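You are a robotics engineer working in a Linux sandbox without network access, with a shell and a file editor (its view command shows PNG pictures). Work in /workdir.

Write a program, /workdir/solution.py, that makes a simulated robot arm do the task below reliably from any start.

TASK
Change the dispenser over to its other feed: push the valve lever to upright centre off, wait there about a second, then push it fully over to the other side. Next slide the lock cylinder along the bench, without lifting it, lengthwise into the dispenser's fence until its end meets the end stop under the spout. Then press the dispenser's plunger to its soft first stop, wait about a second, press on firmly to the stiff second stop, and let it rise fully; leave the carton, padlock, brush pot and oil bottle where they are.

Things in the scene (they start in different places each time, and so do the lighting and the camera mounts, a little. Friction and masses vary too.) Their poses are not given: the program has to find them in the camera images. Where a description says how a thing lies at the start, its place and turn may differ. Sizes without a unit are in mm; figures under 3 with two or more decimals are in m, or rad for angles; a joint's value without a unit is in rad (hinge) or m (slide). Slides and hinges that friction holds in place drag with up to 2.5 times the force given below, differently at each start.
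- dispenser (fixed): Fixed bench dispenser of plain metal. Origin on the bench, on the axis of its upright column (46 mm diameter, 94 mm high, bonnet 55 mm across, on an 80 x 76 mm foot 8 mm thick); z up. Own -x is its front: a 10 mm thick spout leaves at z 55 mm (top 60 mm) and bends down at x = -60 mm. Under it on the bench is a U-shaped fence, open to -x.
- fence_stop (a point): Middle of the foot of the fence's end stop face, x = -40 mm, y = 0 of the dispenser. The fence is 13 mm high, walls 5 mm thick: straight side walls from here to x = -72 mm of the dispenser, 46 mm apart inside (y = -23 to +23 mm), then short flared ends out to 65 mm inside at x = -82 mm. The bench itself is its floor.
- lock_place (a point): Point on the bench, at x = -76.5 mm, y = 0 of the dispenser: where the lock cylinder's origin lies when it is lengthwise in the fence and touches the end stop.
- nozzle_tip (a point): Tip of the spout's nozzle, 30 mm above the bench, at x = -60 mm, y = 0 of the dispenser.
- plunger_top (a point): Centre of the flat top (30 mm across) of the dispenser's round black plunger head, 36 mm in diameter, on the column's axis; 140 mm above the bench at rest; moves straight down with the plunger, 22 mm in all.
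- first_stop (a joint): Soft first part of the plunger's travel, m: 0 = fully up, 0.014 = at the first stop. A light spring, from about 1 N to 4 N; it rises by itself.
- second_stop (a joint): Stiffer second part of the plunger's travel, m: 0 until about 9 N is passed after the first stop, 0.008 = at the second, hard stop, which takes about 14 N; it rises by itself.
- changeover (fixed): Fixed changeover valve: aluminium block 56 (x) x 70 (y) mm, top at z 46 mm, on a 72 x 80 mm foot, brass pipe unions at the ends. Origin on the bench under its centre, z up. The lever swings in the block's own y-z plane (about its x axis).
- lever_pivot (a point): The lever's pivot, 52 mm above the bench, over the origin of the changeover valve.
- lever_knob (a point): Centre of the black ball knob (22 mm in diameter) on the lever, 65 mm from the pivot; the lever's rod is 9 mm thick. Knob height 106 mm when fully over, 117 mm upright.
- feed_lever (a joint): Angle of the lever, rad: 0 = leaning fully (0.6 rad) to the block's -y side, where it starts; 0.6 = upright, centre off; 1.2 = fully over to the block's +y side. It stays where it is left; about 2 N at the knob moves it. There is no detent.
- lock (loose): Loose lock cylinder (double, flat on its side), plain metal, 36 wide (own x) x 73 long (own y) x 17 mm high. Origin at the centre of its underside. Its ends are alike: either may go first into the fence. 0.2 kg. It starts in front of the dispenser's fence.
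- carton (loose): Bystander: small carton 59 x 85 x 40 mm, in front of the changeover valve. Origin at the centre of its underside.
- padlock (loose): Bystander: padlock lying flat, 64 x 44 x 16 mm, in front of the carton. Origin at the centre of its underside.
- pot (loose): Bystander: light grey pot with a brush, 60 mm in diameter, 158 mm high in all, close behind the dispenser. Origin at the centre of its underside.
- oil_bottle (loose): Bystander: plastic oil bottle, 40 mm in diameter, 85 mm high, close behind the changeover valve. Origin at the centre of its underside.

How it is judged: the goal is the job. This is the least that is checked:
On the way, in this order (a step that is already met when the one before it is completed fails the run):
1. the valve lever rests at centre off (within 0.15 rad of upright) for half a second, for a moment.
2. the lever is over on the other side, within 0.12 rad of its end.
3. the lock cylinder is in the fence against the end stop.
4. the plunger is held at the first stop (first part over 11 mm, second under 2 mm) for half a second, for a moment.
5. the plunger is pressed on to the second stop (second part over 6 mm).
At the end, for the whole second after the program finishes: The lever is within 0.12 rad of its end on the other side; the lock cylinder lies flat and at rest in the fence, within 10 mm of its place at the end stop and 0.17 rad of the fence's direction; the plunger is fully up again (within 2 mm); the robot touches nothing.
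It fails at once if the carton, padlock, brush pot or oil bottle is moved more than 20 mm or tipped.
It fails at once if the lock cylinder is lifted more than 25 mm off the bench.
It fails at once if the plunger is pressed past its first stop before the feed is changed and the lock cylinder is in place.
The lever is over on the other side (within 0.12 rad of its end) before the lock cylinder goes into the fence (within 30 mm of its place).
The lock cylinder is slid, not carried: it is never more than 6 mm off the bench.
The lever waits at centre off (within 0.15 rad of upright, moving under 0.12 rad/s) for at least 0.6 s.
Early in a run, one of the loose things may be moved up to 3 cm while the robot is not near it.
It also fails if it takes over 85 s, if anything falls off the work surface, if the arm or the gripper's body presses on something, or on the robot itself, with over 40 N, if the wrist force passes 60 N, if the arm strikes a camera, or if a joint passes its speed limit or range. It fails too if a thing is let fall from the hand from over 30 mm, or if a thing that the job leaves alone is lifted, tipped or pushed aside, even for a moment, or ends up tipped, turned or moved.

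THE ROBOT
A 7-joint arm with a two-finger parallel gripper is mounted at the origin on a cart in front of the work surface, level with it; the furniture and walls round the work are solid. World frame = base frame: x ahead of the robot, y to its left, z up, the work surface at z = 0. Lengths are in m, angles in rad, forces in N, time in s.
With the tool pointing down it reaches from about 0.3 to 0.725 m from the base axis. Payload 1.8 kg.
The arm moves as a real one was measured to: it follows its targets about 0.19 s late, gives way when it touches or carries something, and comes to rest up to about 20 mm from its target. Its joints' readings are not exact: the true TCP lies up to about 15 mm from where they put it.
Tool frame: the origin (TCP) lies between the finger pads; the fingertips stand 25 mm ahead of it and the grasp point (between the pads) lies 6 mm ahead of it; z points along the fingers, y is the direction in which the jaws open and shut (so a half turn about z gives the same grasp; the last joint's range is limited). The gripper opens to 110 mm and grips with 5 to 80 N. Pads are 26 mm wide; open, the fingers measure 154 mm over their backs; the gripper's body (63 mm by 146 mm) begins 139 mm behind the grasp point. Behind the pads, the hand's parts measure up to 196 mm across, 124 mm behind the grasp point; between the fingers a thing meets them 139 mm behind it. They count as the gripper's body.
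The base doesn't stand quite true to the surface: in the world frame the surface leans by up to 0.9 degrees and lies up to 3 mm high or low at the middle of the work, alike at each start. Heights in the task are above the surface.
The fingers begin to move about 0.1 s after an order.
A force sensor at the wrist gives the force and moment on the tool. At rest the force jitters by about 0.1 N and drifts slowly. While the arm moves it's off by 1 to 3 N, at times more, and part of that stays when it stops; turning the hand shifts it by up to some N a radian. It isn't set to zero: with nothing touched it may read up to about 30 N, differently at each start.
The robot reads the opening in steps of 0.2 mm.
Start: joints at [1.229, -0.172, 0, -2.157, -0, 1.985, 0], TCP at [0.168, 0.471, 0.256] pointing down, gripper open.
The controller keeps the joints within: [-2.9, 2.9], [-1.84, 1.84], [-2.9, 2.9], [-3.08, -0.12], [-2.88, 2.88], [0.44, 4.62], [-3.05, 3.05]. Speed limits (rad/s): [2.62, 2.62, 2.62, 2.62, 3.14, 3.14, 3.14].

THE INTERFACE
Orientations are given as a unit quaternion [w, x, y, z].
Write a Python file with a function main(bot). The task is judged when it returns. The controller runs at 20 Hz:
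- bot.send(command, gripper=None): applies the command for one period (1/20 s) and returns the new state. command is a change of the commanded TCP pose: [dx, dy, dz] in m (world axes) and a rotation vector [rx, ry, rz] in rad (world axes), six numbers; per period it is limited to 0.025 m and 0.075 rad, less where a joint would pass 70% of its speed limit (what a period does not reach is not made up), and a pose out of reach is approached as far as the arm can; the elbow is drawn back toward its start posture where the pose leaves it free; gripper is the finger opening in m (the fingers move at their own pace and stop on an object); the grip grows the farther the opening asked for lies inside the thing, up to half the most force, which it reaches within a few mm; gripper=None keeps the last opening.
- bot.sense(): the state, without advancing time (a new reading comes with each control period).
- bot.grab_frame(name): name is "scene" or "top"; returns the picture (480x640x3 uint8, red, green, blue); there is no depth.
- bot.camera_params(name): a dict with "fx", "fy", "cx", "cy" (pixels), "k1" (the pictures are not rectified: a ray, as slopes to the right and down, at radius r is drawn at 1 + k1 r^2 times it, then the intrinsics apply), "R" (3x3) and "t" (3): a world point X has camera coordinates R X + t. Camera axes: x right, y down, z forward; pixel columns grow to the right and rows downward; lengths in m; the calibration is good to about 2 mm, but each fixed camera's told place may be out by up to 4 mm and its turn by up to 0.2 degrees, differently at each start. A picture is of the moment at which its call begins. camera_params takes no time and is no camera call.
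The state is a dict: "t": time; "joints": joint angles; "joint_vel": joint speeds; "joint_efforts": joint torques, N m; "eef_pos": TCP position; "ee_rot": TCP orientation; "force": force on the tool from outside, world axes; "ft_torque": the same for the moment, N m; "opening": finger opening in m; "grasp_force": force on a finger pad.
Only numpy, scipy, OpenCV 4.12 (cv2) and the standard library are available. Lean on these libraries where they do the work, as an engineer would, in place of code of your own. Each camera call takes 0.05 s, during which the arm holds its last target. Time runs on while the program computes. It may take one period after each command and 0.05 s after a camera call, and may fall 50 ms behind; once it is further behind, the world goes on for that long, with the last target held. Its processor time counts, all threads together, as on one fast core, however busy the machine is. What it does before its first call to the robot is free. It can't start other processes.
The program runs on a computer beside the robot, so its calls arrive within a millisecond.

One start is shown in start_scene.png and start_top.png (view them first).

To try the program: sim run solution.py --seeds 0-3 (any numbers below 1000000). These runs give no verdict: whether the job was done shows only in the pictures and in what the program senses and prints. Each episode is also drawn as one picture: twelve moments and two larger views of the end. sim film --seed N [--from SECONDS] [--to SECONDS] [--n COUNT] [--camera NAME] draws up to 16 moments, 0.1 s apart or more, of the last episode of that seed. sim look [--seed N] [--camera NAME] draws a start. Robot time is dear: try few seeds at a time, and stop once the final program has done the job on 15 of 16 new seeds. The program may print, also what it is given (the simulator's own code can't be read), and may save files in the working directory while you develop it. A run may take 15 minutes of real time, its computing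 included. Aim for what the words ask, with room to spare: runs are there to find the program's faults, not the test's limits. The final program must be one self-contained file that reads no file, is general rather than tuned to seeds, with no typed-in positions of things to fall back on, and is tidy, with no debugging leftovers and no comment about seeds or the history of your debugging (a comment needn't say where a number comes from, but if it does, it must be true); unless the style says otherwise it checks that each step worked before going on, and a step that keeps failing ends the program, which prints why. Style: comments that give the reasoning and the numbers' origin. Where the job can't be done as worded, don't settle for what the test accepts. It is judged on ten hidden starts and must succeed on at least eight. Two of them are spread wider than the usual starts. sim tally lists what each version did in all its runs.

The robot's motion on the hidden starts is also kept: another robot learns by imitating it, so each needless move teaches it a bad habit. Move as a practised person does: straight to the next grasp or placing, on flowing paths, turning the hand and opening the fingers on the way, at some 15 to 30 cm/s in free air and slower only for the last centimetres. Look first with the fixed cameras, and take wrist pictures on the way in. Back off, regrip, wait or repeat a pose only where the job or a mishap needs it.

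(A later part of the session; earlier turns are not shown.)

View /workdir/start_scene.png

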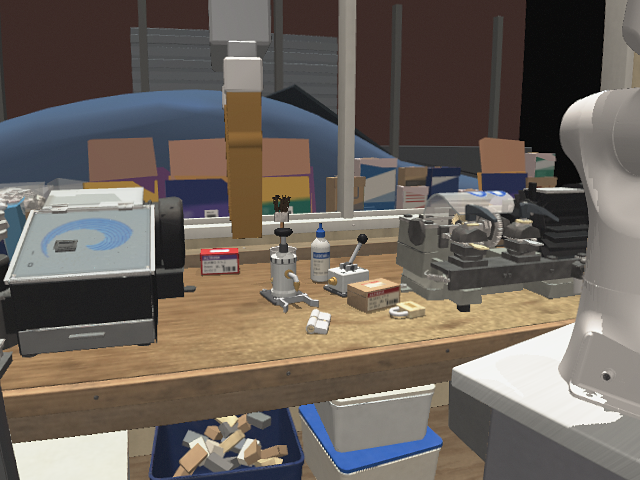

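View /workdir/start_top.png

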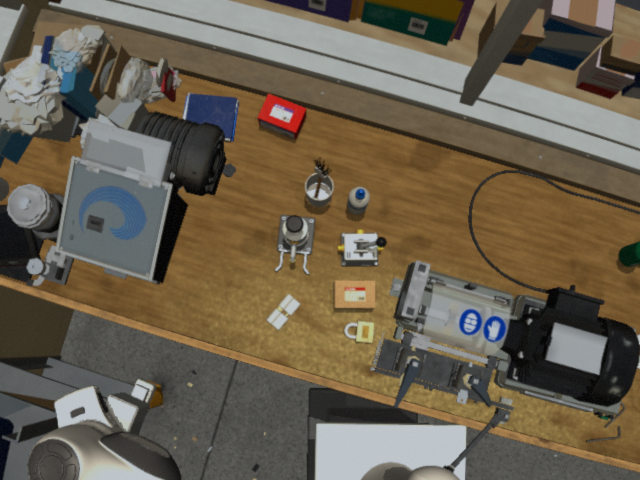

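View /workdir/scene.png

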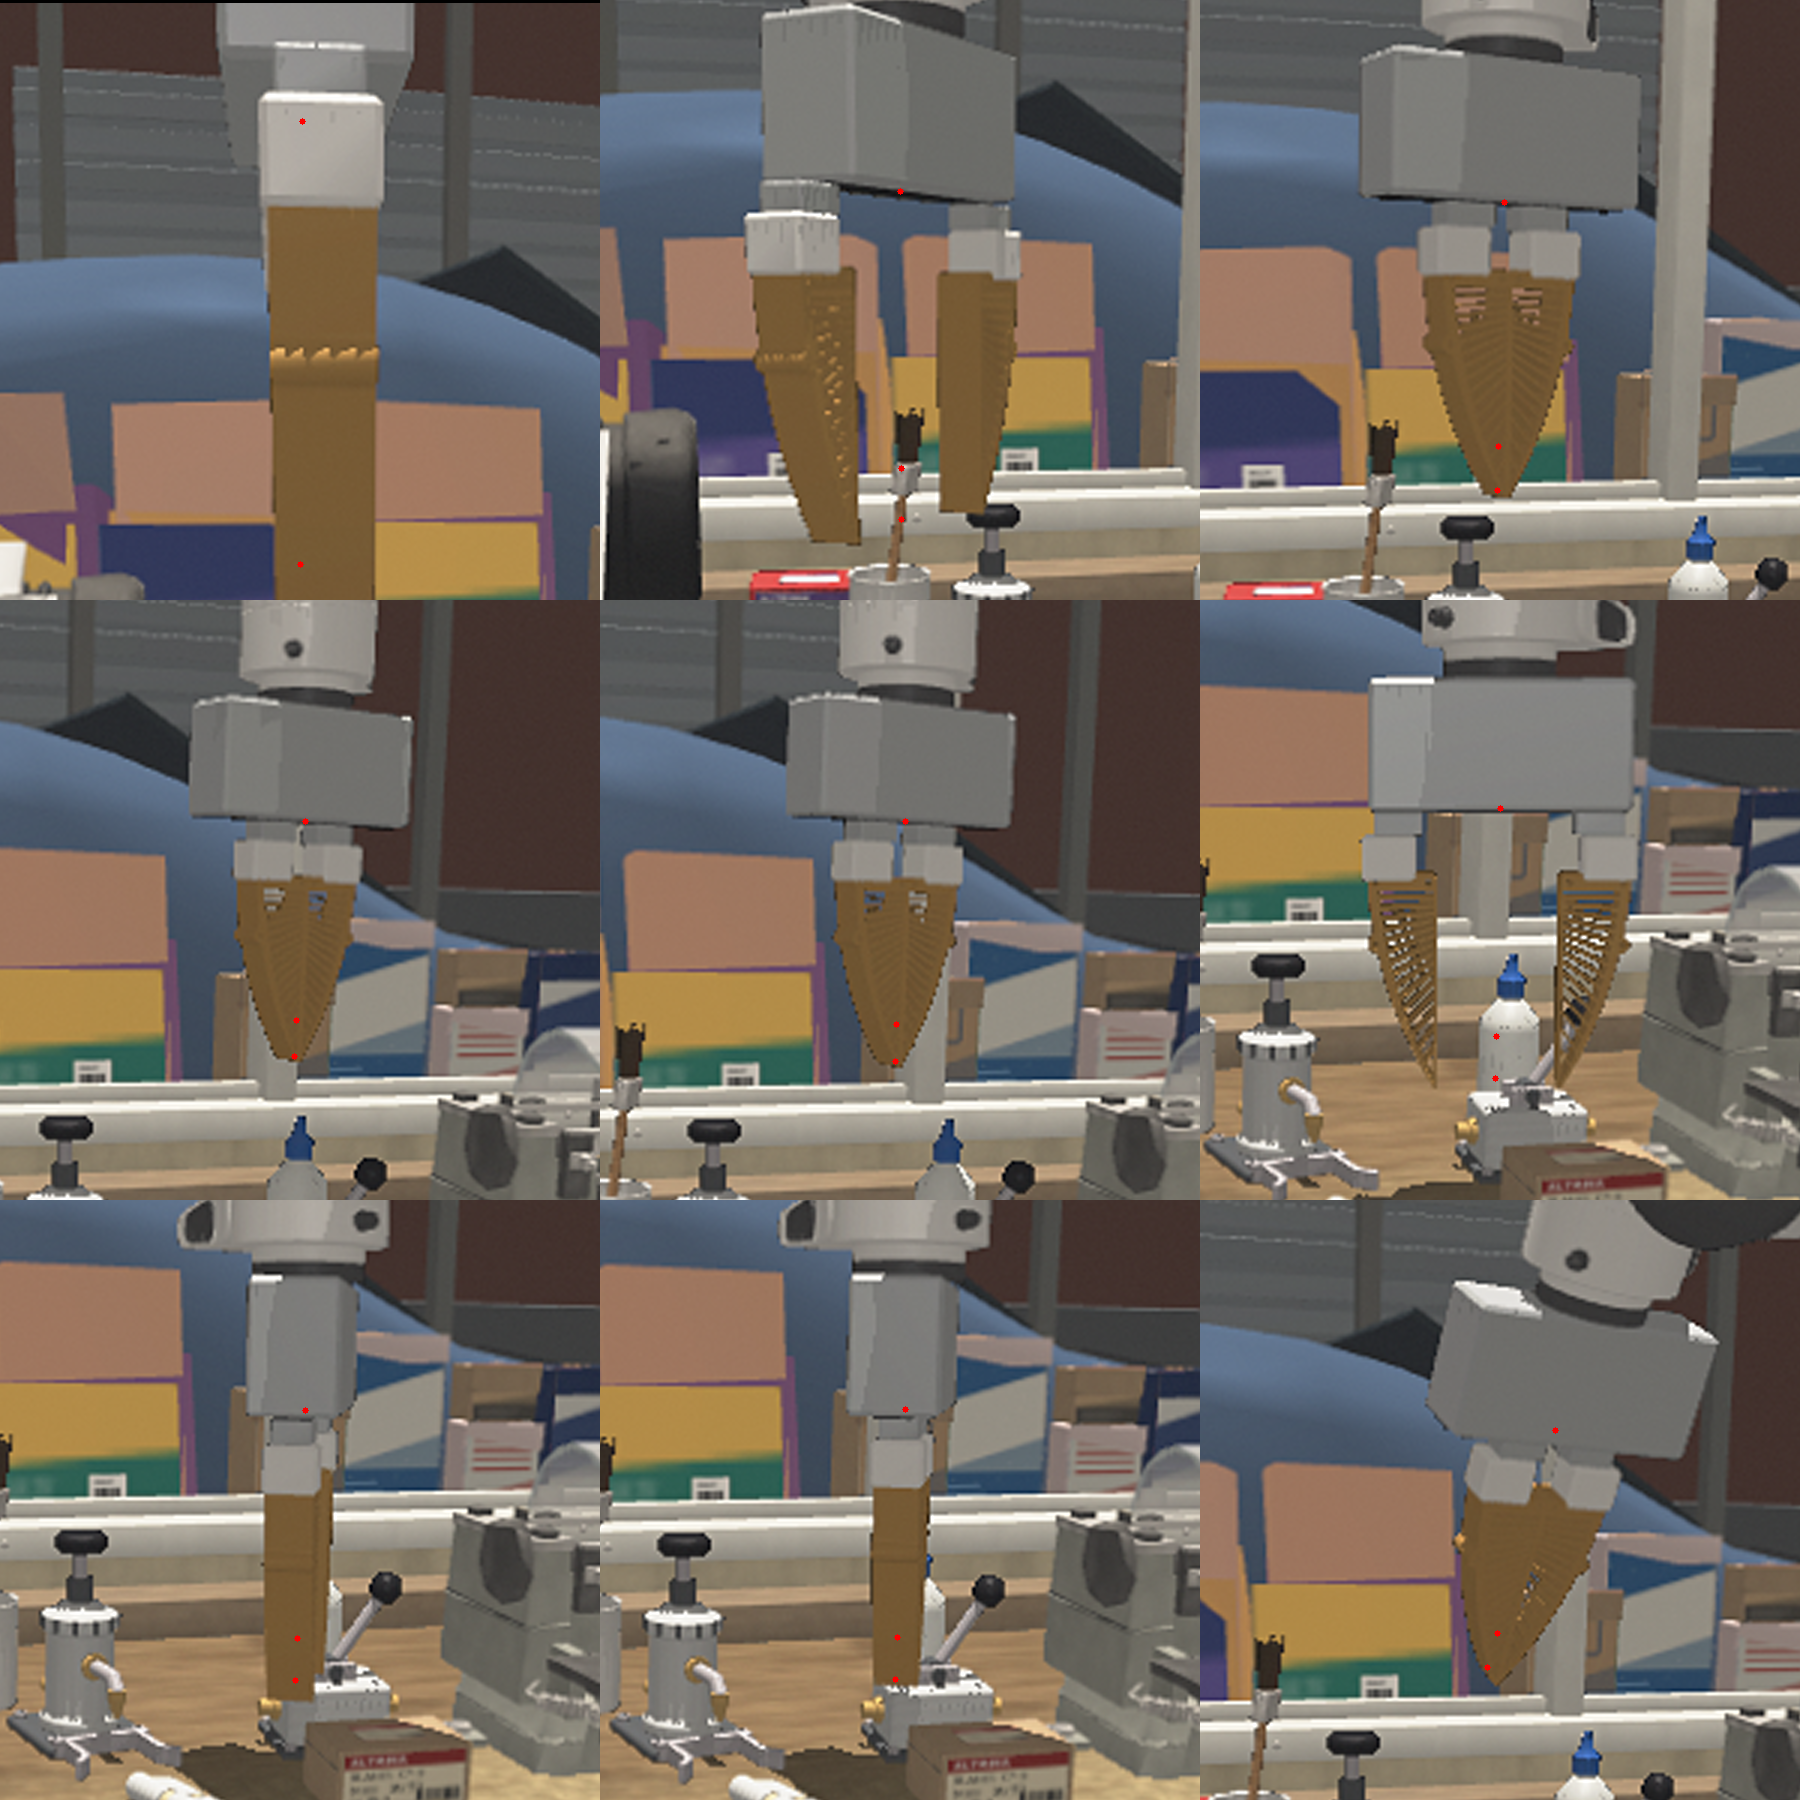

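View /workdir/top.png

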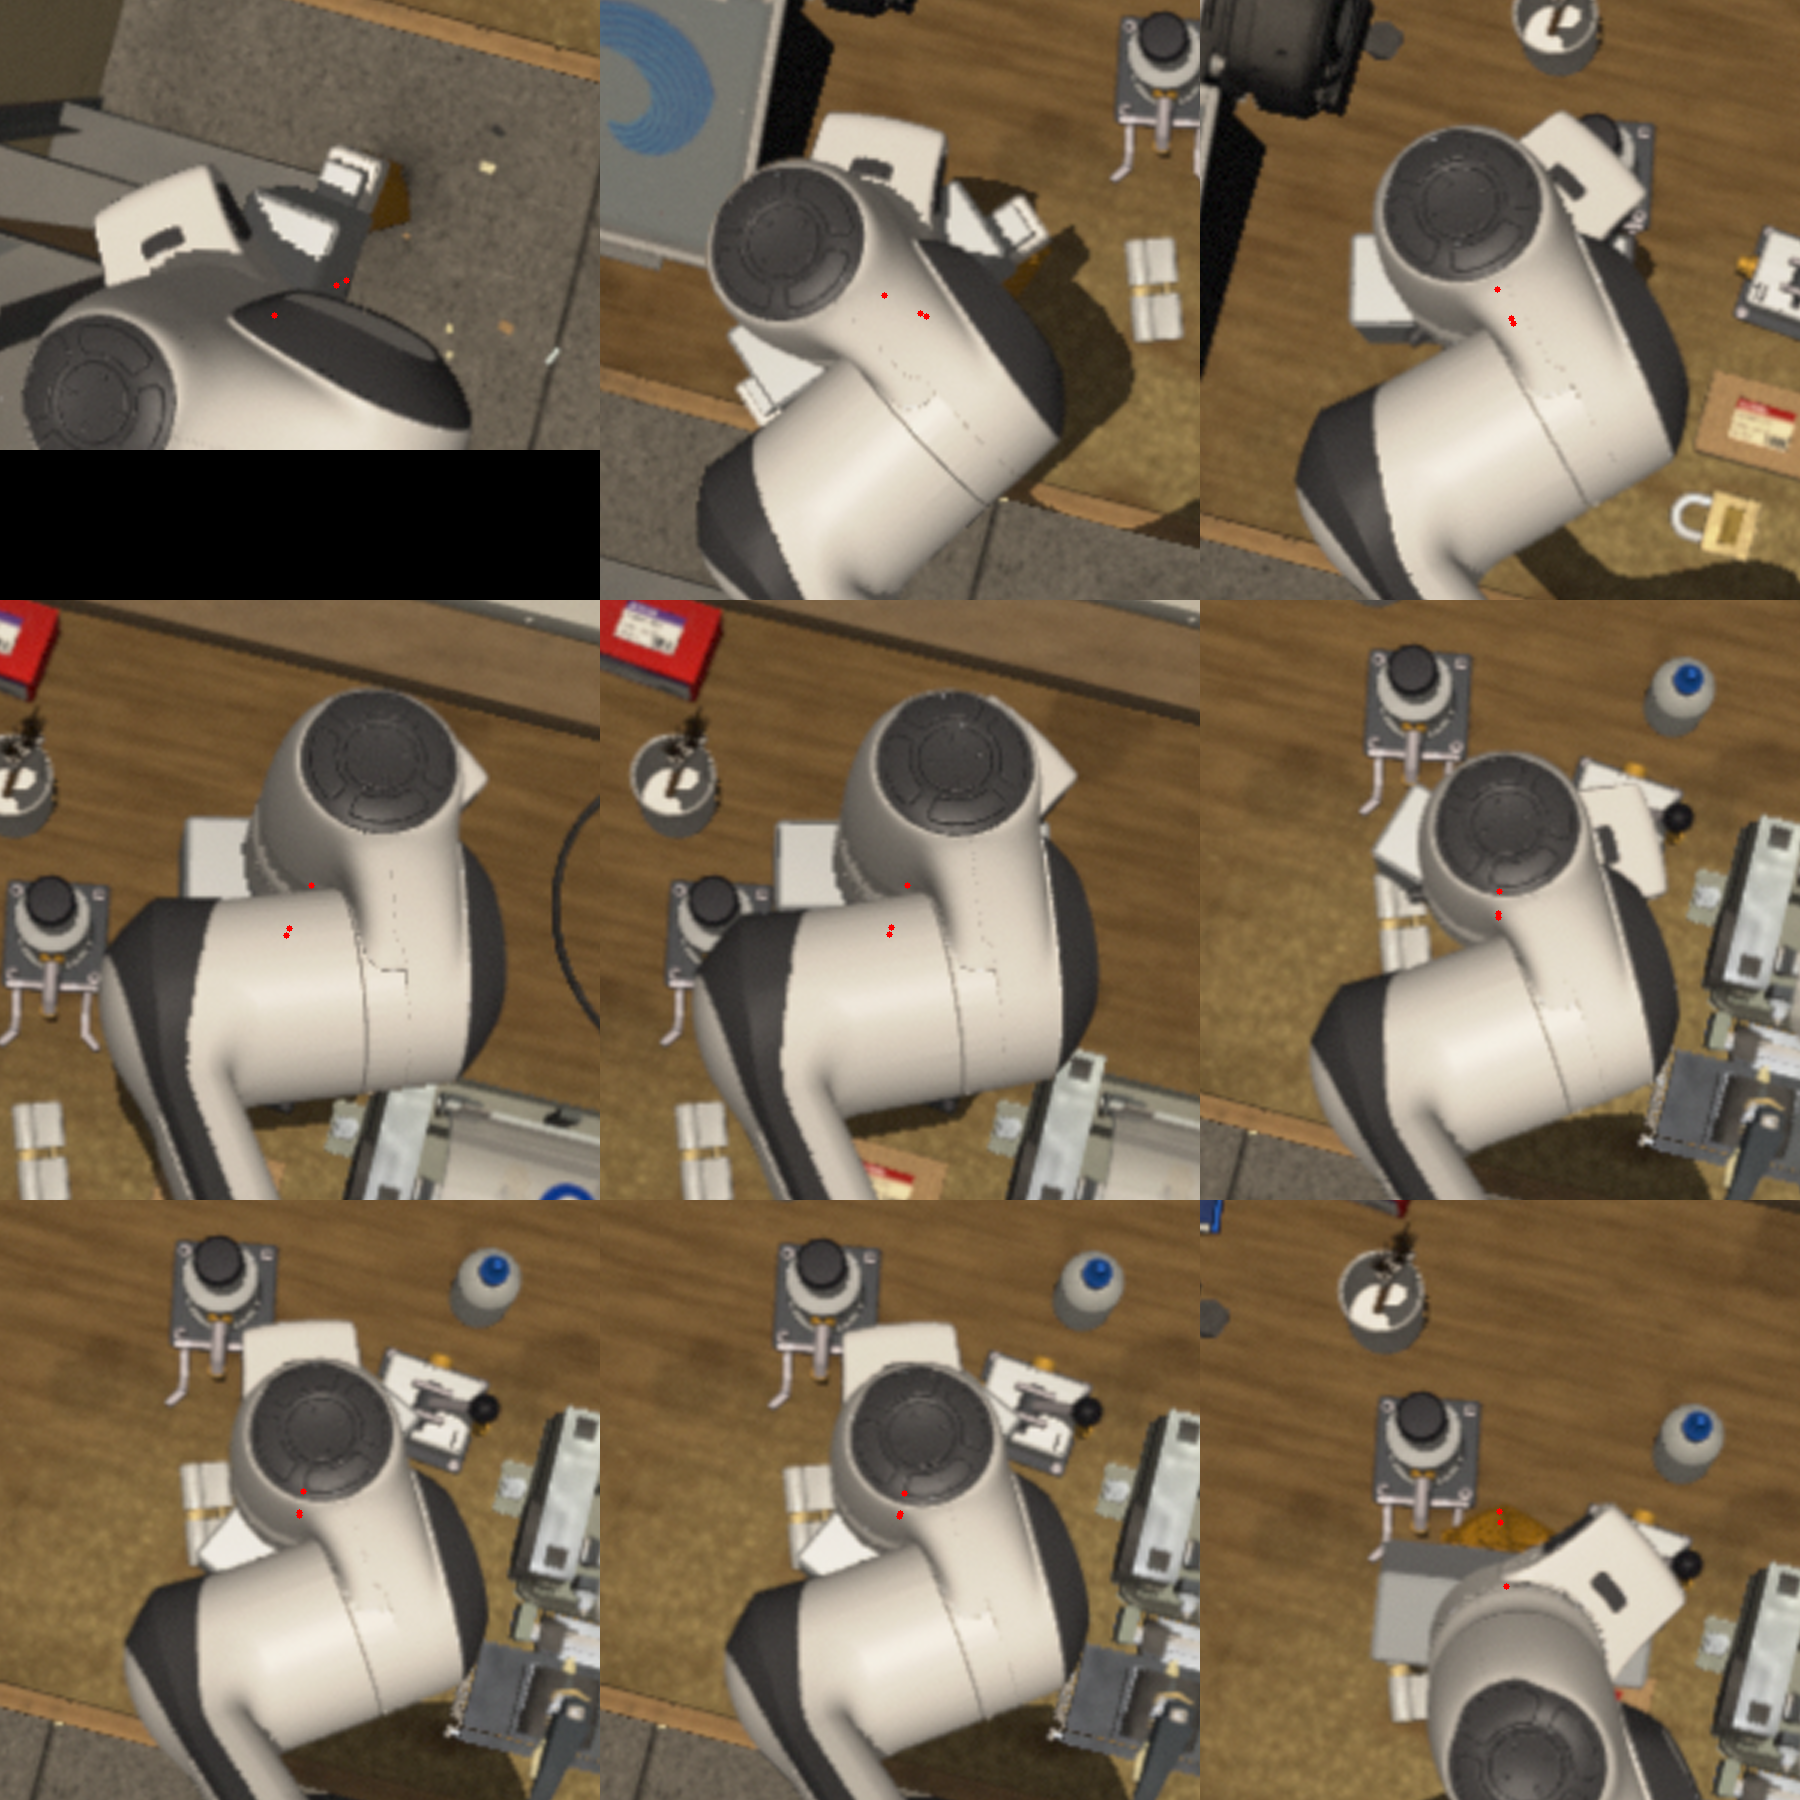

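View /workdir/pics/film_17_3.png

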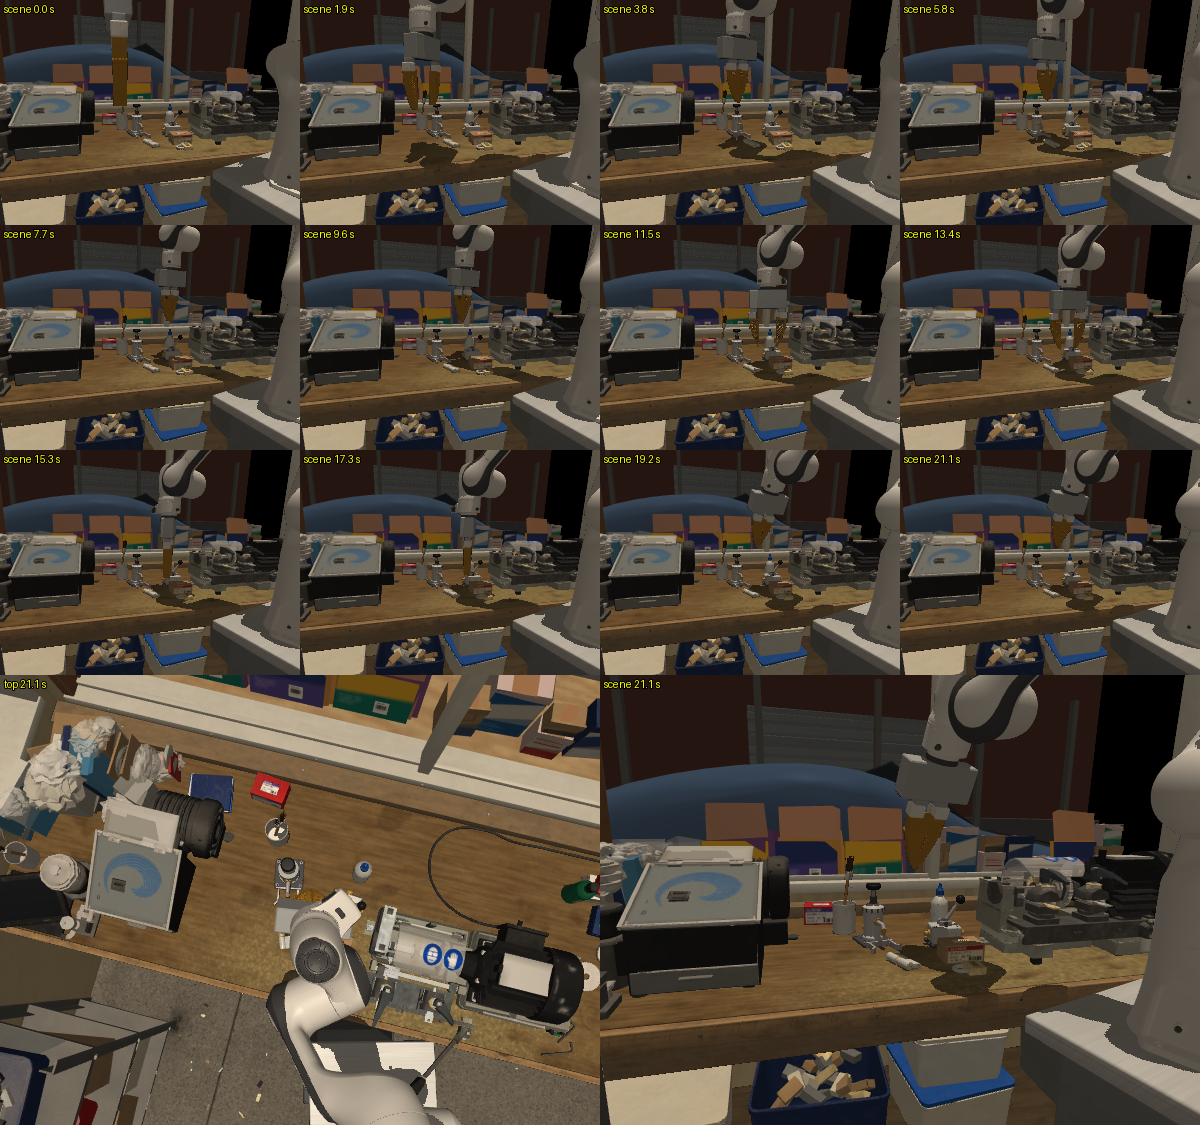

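```bash
cd /workdir; cat > vis.py <<'E'
import cv2, numpy as np
from scipy.optimize import minimize
from scipy.ndimage import maximum_filter
from scipy.spatial.transform import Rotation
cv2.setNumThreads(1)
MM=1e-3
class Camera:
    def __init__(self, p):
        self.R, self.t, self.k1 = np.array(p["R"]), np.array(p["t"]), p["k1"]
        self.f, self.c = np.array([p["fx"], p["fy"]]), np.array([p["cx"], p["cy"]])
    def project(self, X):
        P = X @ self.R.T + self.t
        u = P[..., :2] / P[..., 2:]
        return u * (1 + self.k1 * (u * u).sum(-1, keepdims=True)) * self.f + self.c

def sample(img, uv):
    m = np.asarray(uv, np.float32)
    out = cv2.remap(img, m.reshape(-1, m.shape[-2], 2), None, cv2.INTER_LINEAR, borderMode=cv2.BORDER_REPLICATE)
    return out.reshape(m.shape[:-1] + img.shape[2:])

def place(pose, X):
    pose=np.asarray(pose)
    x, y, a = (pose[..., i, None] for i in range(3))
    c, s = np.cos(a), np.sin(a)
    return np.stack([x + c*X[:,0] - s*X[:,1], y + s*X[:,0] + c*X[:,1], X[:,2] + 0*x], -1)

def features(rgb):
    f = cv2.GaussianBlur(rgb.astype(np.float32), (0,0), 0.6)
    r, g, b = cv2.split(f)
    grey = np.clip(((b + 4) / (r + 4) - 0.55) / 0.25, 0, 1)
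    return cv2.merge([np.log(r + 25), np.log(b + 40), grey])
RED,BLUE,GREY=0,1,2
def edge(corners, z, channel, weight, ridge=False, n=24):
    c=np.array(corners,float)
    s=np.r_[0,np.cumsum(np.linalg.norm(np.diff(c,axis=0),axis=1))]
    u=(np.arange(n)+.5)/n*s[-1]
    at=lambda u:np.c_[np.interp(u,s,c[:,0]),np.interp(u,s,c[:,1])]
    p=at(u); t=at(u+.01)-at(u-.01); t/=np.linalg.norm(t,axis=1,keepdims=True)
    out=np.c_[t[:,1],-t[:,0]]
    rows=[]
    for d,w in (((-5,-.5),(0,1),(5,-.5)) if ridge else ((-2,1),(2,-1))):
        W=np.zeros((n,3)); W[:,channel]=w*weight/n
        rows.append(np.c_[(p+d*out)*MM,np.full(n,z*MM),W])
    return np.vstack(rows)
def rect(a,b): return [(-a/2,-b/2),(a/2,-b/2),(a/2,b/2),(-a/2,b/2),(-a/2,-b/2)]
def circle(r,y=0):
    a=np.linspace(0,2*np.pi,49); return np.c_[r*np.cos(a),y+r*np.sin(a)]
KY,KZ=-65*np.sin(.6),52+65*np.cos(.6)
DISP=np.vstack([edge(circle(18),135,RED,-1),edge(rect(80,76),6,GREY,1,n=40),
  edge([(-44,25.5),(-73,25.5),(-83,34.5)],9,BLUE,.7,True,12),edge([(-44,-25.5),(-73,-25.5),(-83,-34.5)],9,BLUE,.7,True,12)])
VALVE=np.vstack([edge(circle(11,KY),KZ,RED,-1),edge(rect(56,70),46,BLUE,1.5,n=48)])
LOCK=np.vstack([edge(rect(73,36),10,BLUE,1,n=56),edge(rect(73,36),10,GREY,.5,n=56)])
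def score(cam,F,model,pose):
    return (sample(F,cam.project(place(pose,model[:,:3])))*model[:,3:]).sum((-1,-2))
def polish(fn,x,step):
    r=minimize(lambda u:-fn(x+u*step),np.zeros(len(x)),method='Nelder-Mead',options=dict(initial_simplex=np.vstack([np.zeros(len(x)),np.eye(len(x))]),xatol=.05,fatol=1e-2,maxfev=90))
    return x+r.x*step,-r.fun
def dark_discs(cam,F,radius,z,n):
    xs=np.arange(.25,.8,.002); ys=np.arange(-.35,.6,.002)
    G=np.stack([*np.meshgrid(xs,ys,indexing='ij'),np.full((len(xs),len(ys)),z)],-1)
    O=sample(F[...,RED].copy(),cam.project(G))
    k=int(radius/.002)+4; r=np.hypot(*np.mgrid[-k:k+1,-k:k+1])*.002
    ins=(r<radius-.001).astype('f4'); ring=((r>radius+.001)&(r<radius+.006)).astype('f4')
    S=cv2.filter2D(O,-1,ring/ring.sum()-ins/ins.sum())
    i=np.flatnonzero(S==cv2.dilate(S,np.ones((11,11))))
    i=i[np.argsort(-S.flat[i])[:n]]
    return G.reshape(-1,3)[i,:2]
def find_fixture(cam,F,model,spot,radius):
    yaws=np.arange(-1.2,1.2,.06)
    C=dark_discs(cam,F,radius,spot[2],25)
    off=place(np.c_[0*yaws,0*yaws,yaws],spot[None])[:,0,:2]
    P=np.concatenate([C[:,None]-off,np.broadcast_to(yaws[:,None],(len(C),len(yaws),1))],-1)
    S=score(cam,F,model,P)
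    R=[polish(lambda p:score(cam,F,model,p),P[i,S[i].argmax()],np.array([.002,.002,.04])) for i in np.argsort(-S.max(1))[:3]]
    R.sort(key=lambda r:-r[1])
    return R
def find_lock(cam,F,centre,reach):
    g=np.arange(-reach,reach+1e-6,.002)
    G=np.stack([*np.meshgrid(centre[0]+g,centre[1]+g,indexing='ij'),np.full((len(g),len(g)),.01)],-1)
    O=sample(F,cam.project(G)); O=O[...,BLUE]+.5*O[...,GREY]
    best=(-9,)
    X,Y=np.mgrid[-24:25,-24:25]*2.
    for a in np.arange(0,np.pi,np.pi/18):
        d=np.maximum(abs(X*np.cos(a)+Y*np.sin(a))-36.5,abs(Y*np.cos(a)-X*np.sin(a))-18)
        ins=(d<0).astype('f4'); ring=((d>0)&(d<7)).astype('f4')
        S=cv2.filter2D(O,-1,ins/ins.sum()-ring/ring.sum())
        i=S.argmax()
        if S.flat[i]>best[0]: best=(S.flat[i],np.r_[G.reshape(-1,3)[i,:2],a])
    return polish(lambda p:score(cam,F,LOCK,p),best[1],np.array([.002,.002,.06]))
E
cat > t1.py <<'E'
from u import *; from vis import *; import time
np.set_printoptions(precision=3,suppress=True,linewidth=200)
T=[];S=[];res={}
for i in range(16):
    d=load(i); cam=Camera(d['top'][0]); im=d['top'][1][0]; t=time.process_time(); F=features(im)
    D=find_fixture(cam,F,DISP,np.array([0,0,.135]),.018); V=find_fixture(cam,F,VALVE,np.array([0,KY,KZ])*MM,.011)
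    L=find_lock(cam,F,place(D[0][0],np.array([[-.18,0,0]]))[0],.11)
    a=D[0][0][2]; rel=np.array([[np.cos(a),np.sin(a)],[-np.sin(a),np.cos(a)]])@(L[0]-D[0][0])[:2]
    print(i,D[0][0],np.array([r[1] for r in D]),V[0][0],np.array([r[1] for r in V]),L[0],'%.2f'%L[1],rel,'%.2f'%(time.process_time()-t))
    res[i]=(D[0][0],V[0][0],L[0])
    for n,O in(('top',T),('scene',S)):
      c=Camera(d[n][0]); big=cv2.resize(d[n][1][0],None,fx=4,fy=4,interpolation=cv2.INTER_CUBIC)
      for m,p in((DISP,D[0][0]),(VALVE,V[0][0]),(LOCK,L[0])):
        for u in c.project(place(p,m[m[:,3:].sum(1)>0,:3])): cv2.circle(big,tuple((u*4+1.5).round().astype(int)),1,(255,0,0),-1)
      o=(c.project((np.r_[D[0][0][:2],0]+np.r_[V[0][0][:2],.12]+np.r_[L[0][:2],0])/3)*4).astype(int)
      O.append(big[o[1]-300:o[1]+300,o[0]-300:o[0]+300])
pickle.dump(res,open('res.pkl','wb'))
save('t.png',np.vstack([np.hstack(T[k*3:k*3+3]) for k in range(3)]))
save('s.png',np.vstack([np.hstack(S[k*3:k*3+3]) for k in range(3)]))
E
python3 t1.py
```

View /workdir/t.png

View /workdir/s.png

```text
0 [ 0.568  0.108 -0.252] [2.033 0.602 0.463] [ 0.514  0.255 -0.147] [1.253 0.861 0.643] [0.414 0.111 2.053] 0.79 [-0.149 -0.036] 0.63
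1 [0.585 0.188 0.052] [1.971 0.587 0.465] [ 0.571 -0.003 -0.513] [1.501 0.792 0.636] [0.435 0.184 0.557] 0.78 [-0.15   0.004] 0.31
2 [ 0.577  0.118 -0.222] [2.014 0.632 0.44 ] [ 0.548  0.356 -0.201] [1.215 0.795 0.664] [0.42  0.128 0.081] 0.81 [-0.156 -0.024] 0.44
3 [ 0.584  0.2   -0.066] [1.922 0.603 0.467] [ 0.499  0.057 -0.364] [1.364 0.752 0.639] [0.425 0.212 0.083] 0.82 [-0.16   0.001] 0.32
4 [ 0.612  0.051 -0.225] [2.08  0.649 0.476] [ 0.563  0.195 -0.594] [1.416 0.829 0.7  ] [0.469 0.083 0.289] 0.86 [-0.147 -0.001] 0.31
5 [ 0.587  0.272 -0.16 ] [1.95  0.657 0.556] [ 0.631  0.072 -0.256] [1.218 0.802 0.672] [0.433 0.278 0.686] 0.84 [-0.153 -0.018] 0.44
6 [ 0.589  0.206 -0.128] [1.854 0.484 0.324] [ 0.532  0.359 -0.178] [1.195 0.66  0.405] [0.424 0.252 0.728] 0.78 [-0.169  0.025] 0.33
7 [ 0.527  0.271 -0.178] [1.94  0.652 0.47 ] [0.618 0.145 0.482] [1.452 0.774 0.704] [0.365 0.284 2.863] 0.82 [-0.162 -0.016] 0.42
8 [0.585 0.132 0.002] [2.044 0.686 0.476] [ 0.521  0.318 -0.06 ] [1.498 0.82  0.693] [0.421 0.115 2.584] 0.80 [-0.164 -0.017] 0.31
9 [ 0.531  0.238 -0.008] [1.949 0.609 0.518] [0.651 0.143 0.378] [1.542 0.785 0.637] [0.374 0.21  0.594] 0.84 [-0.157 -0.03 ] 0.46
10 [ 0.596  0.148 -0.202] [1.858 0.439 0.397] [ 0.574  0.303 -0.044] [0.917 0.656 0.456] [0.448 0.167 0.248] 0.80 [-0.149 -0.011] 0.30
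11 [ 0.575  0.163 -0.239] [1.929 0.596 0.572] [ 0.622  0.3   -0.529] [1.161 0.761 0.61 ] [0.419 0.201 2.491] 0.86 [-0.161  0.001] 0.42
12 [ 0.663  0.169 -0.198] [2.036 0.596 0.497] [ 0.554  0.06  -0.211] [1.39  0.829 0.635] [0.497 0.204 2.513] 0.87 [-0.17   0.002] 0.29
13 [ 0.5    0.329 -0.172] [1.95  0.361 0.331] [ 0.569  0.146 -0.238] [1.046 0.653 0.407] [0.344 0.377 2.86 ] 0.84 [-0.162  0.021] 0.39
14 [0.533 0.218 0.03 ] [1.887 0.502 0.484] [0.614 0.102 0.263] [1.283 0.756 0.593] [0.383 0.183 0.446] 0.81 [-0.152 -0.03 ] 0.29
15 [ 0.544  0.129 -0.233] [1.843 0.353 0.341] [ 0.567  0.306 -0.302] [0.918 0.649 0.361] [0.404 0.187 0.55 ] 0.82 [-0.15   0.024] 0.41
```

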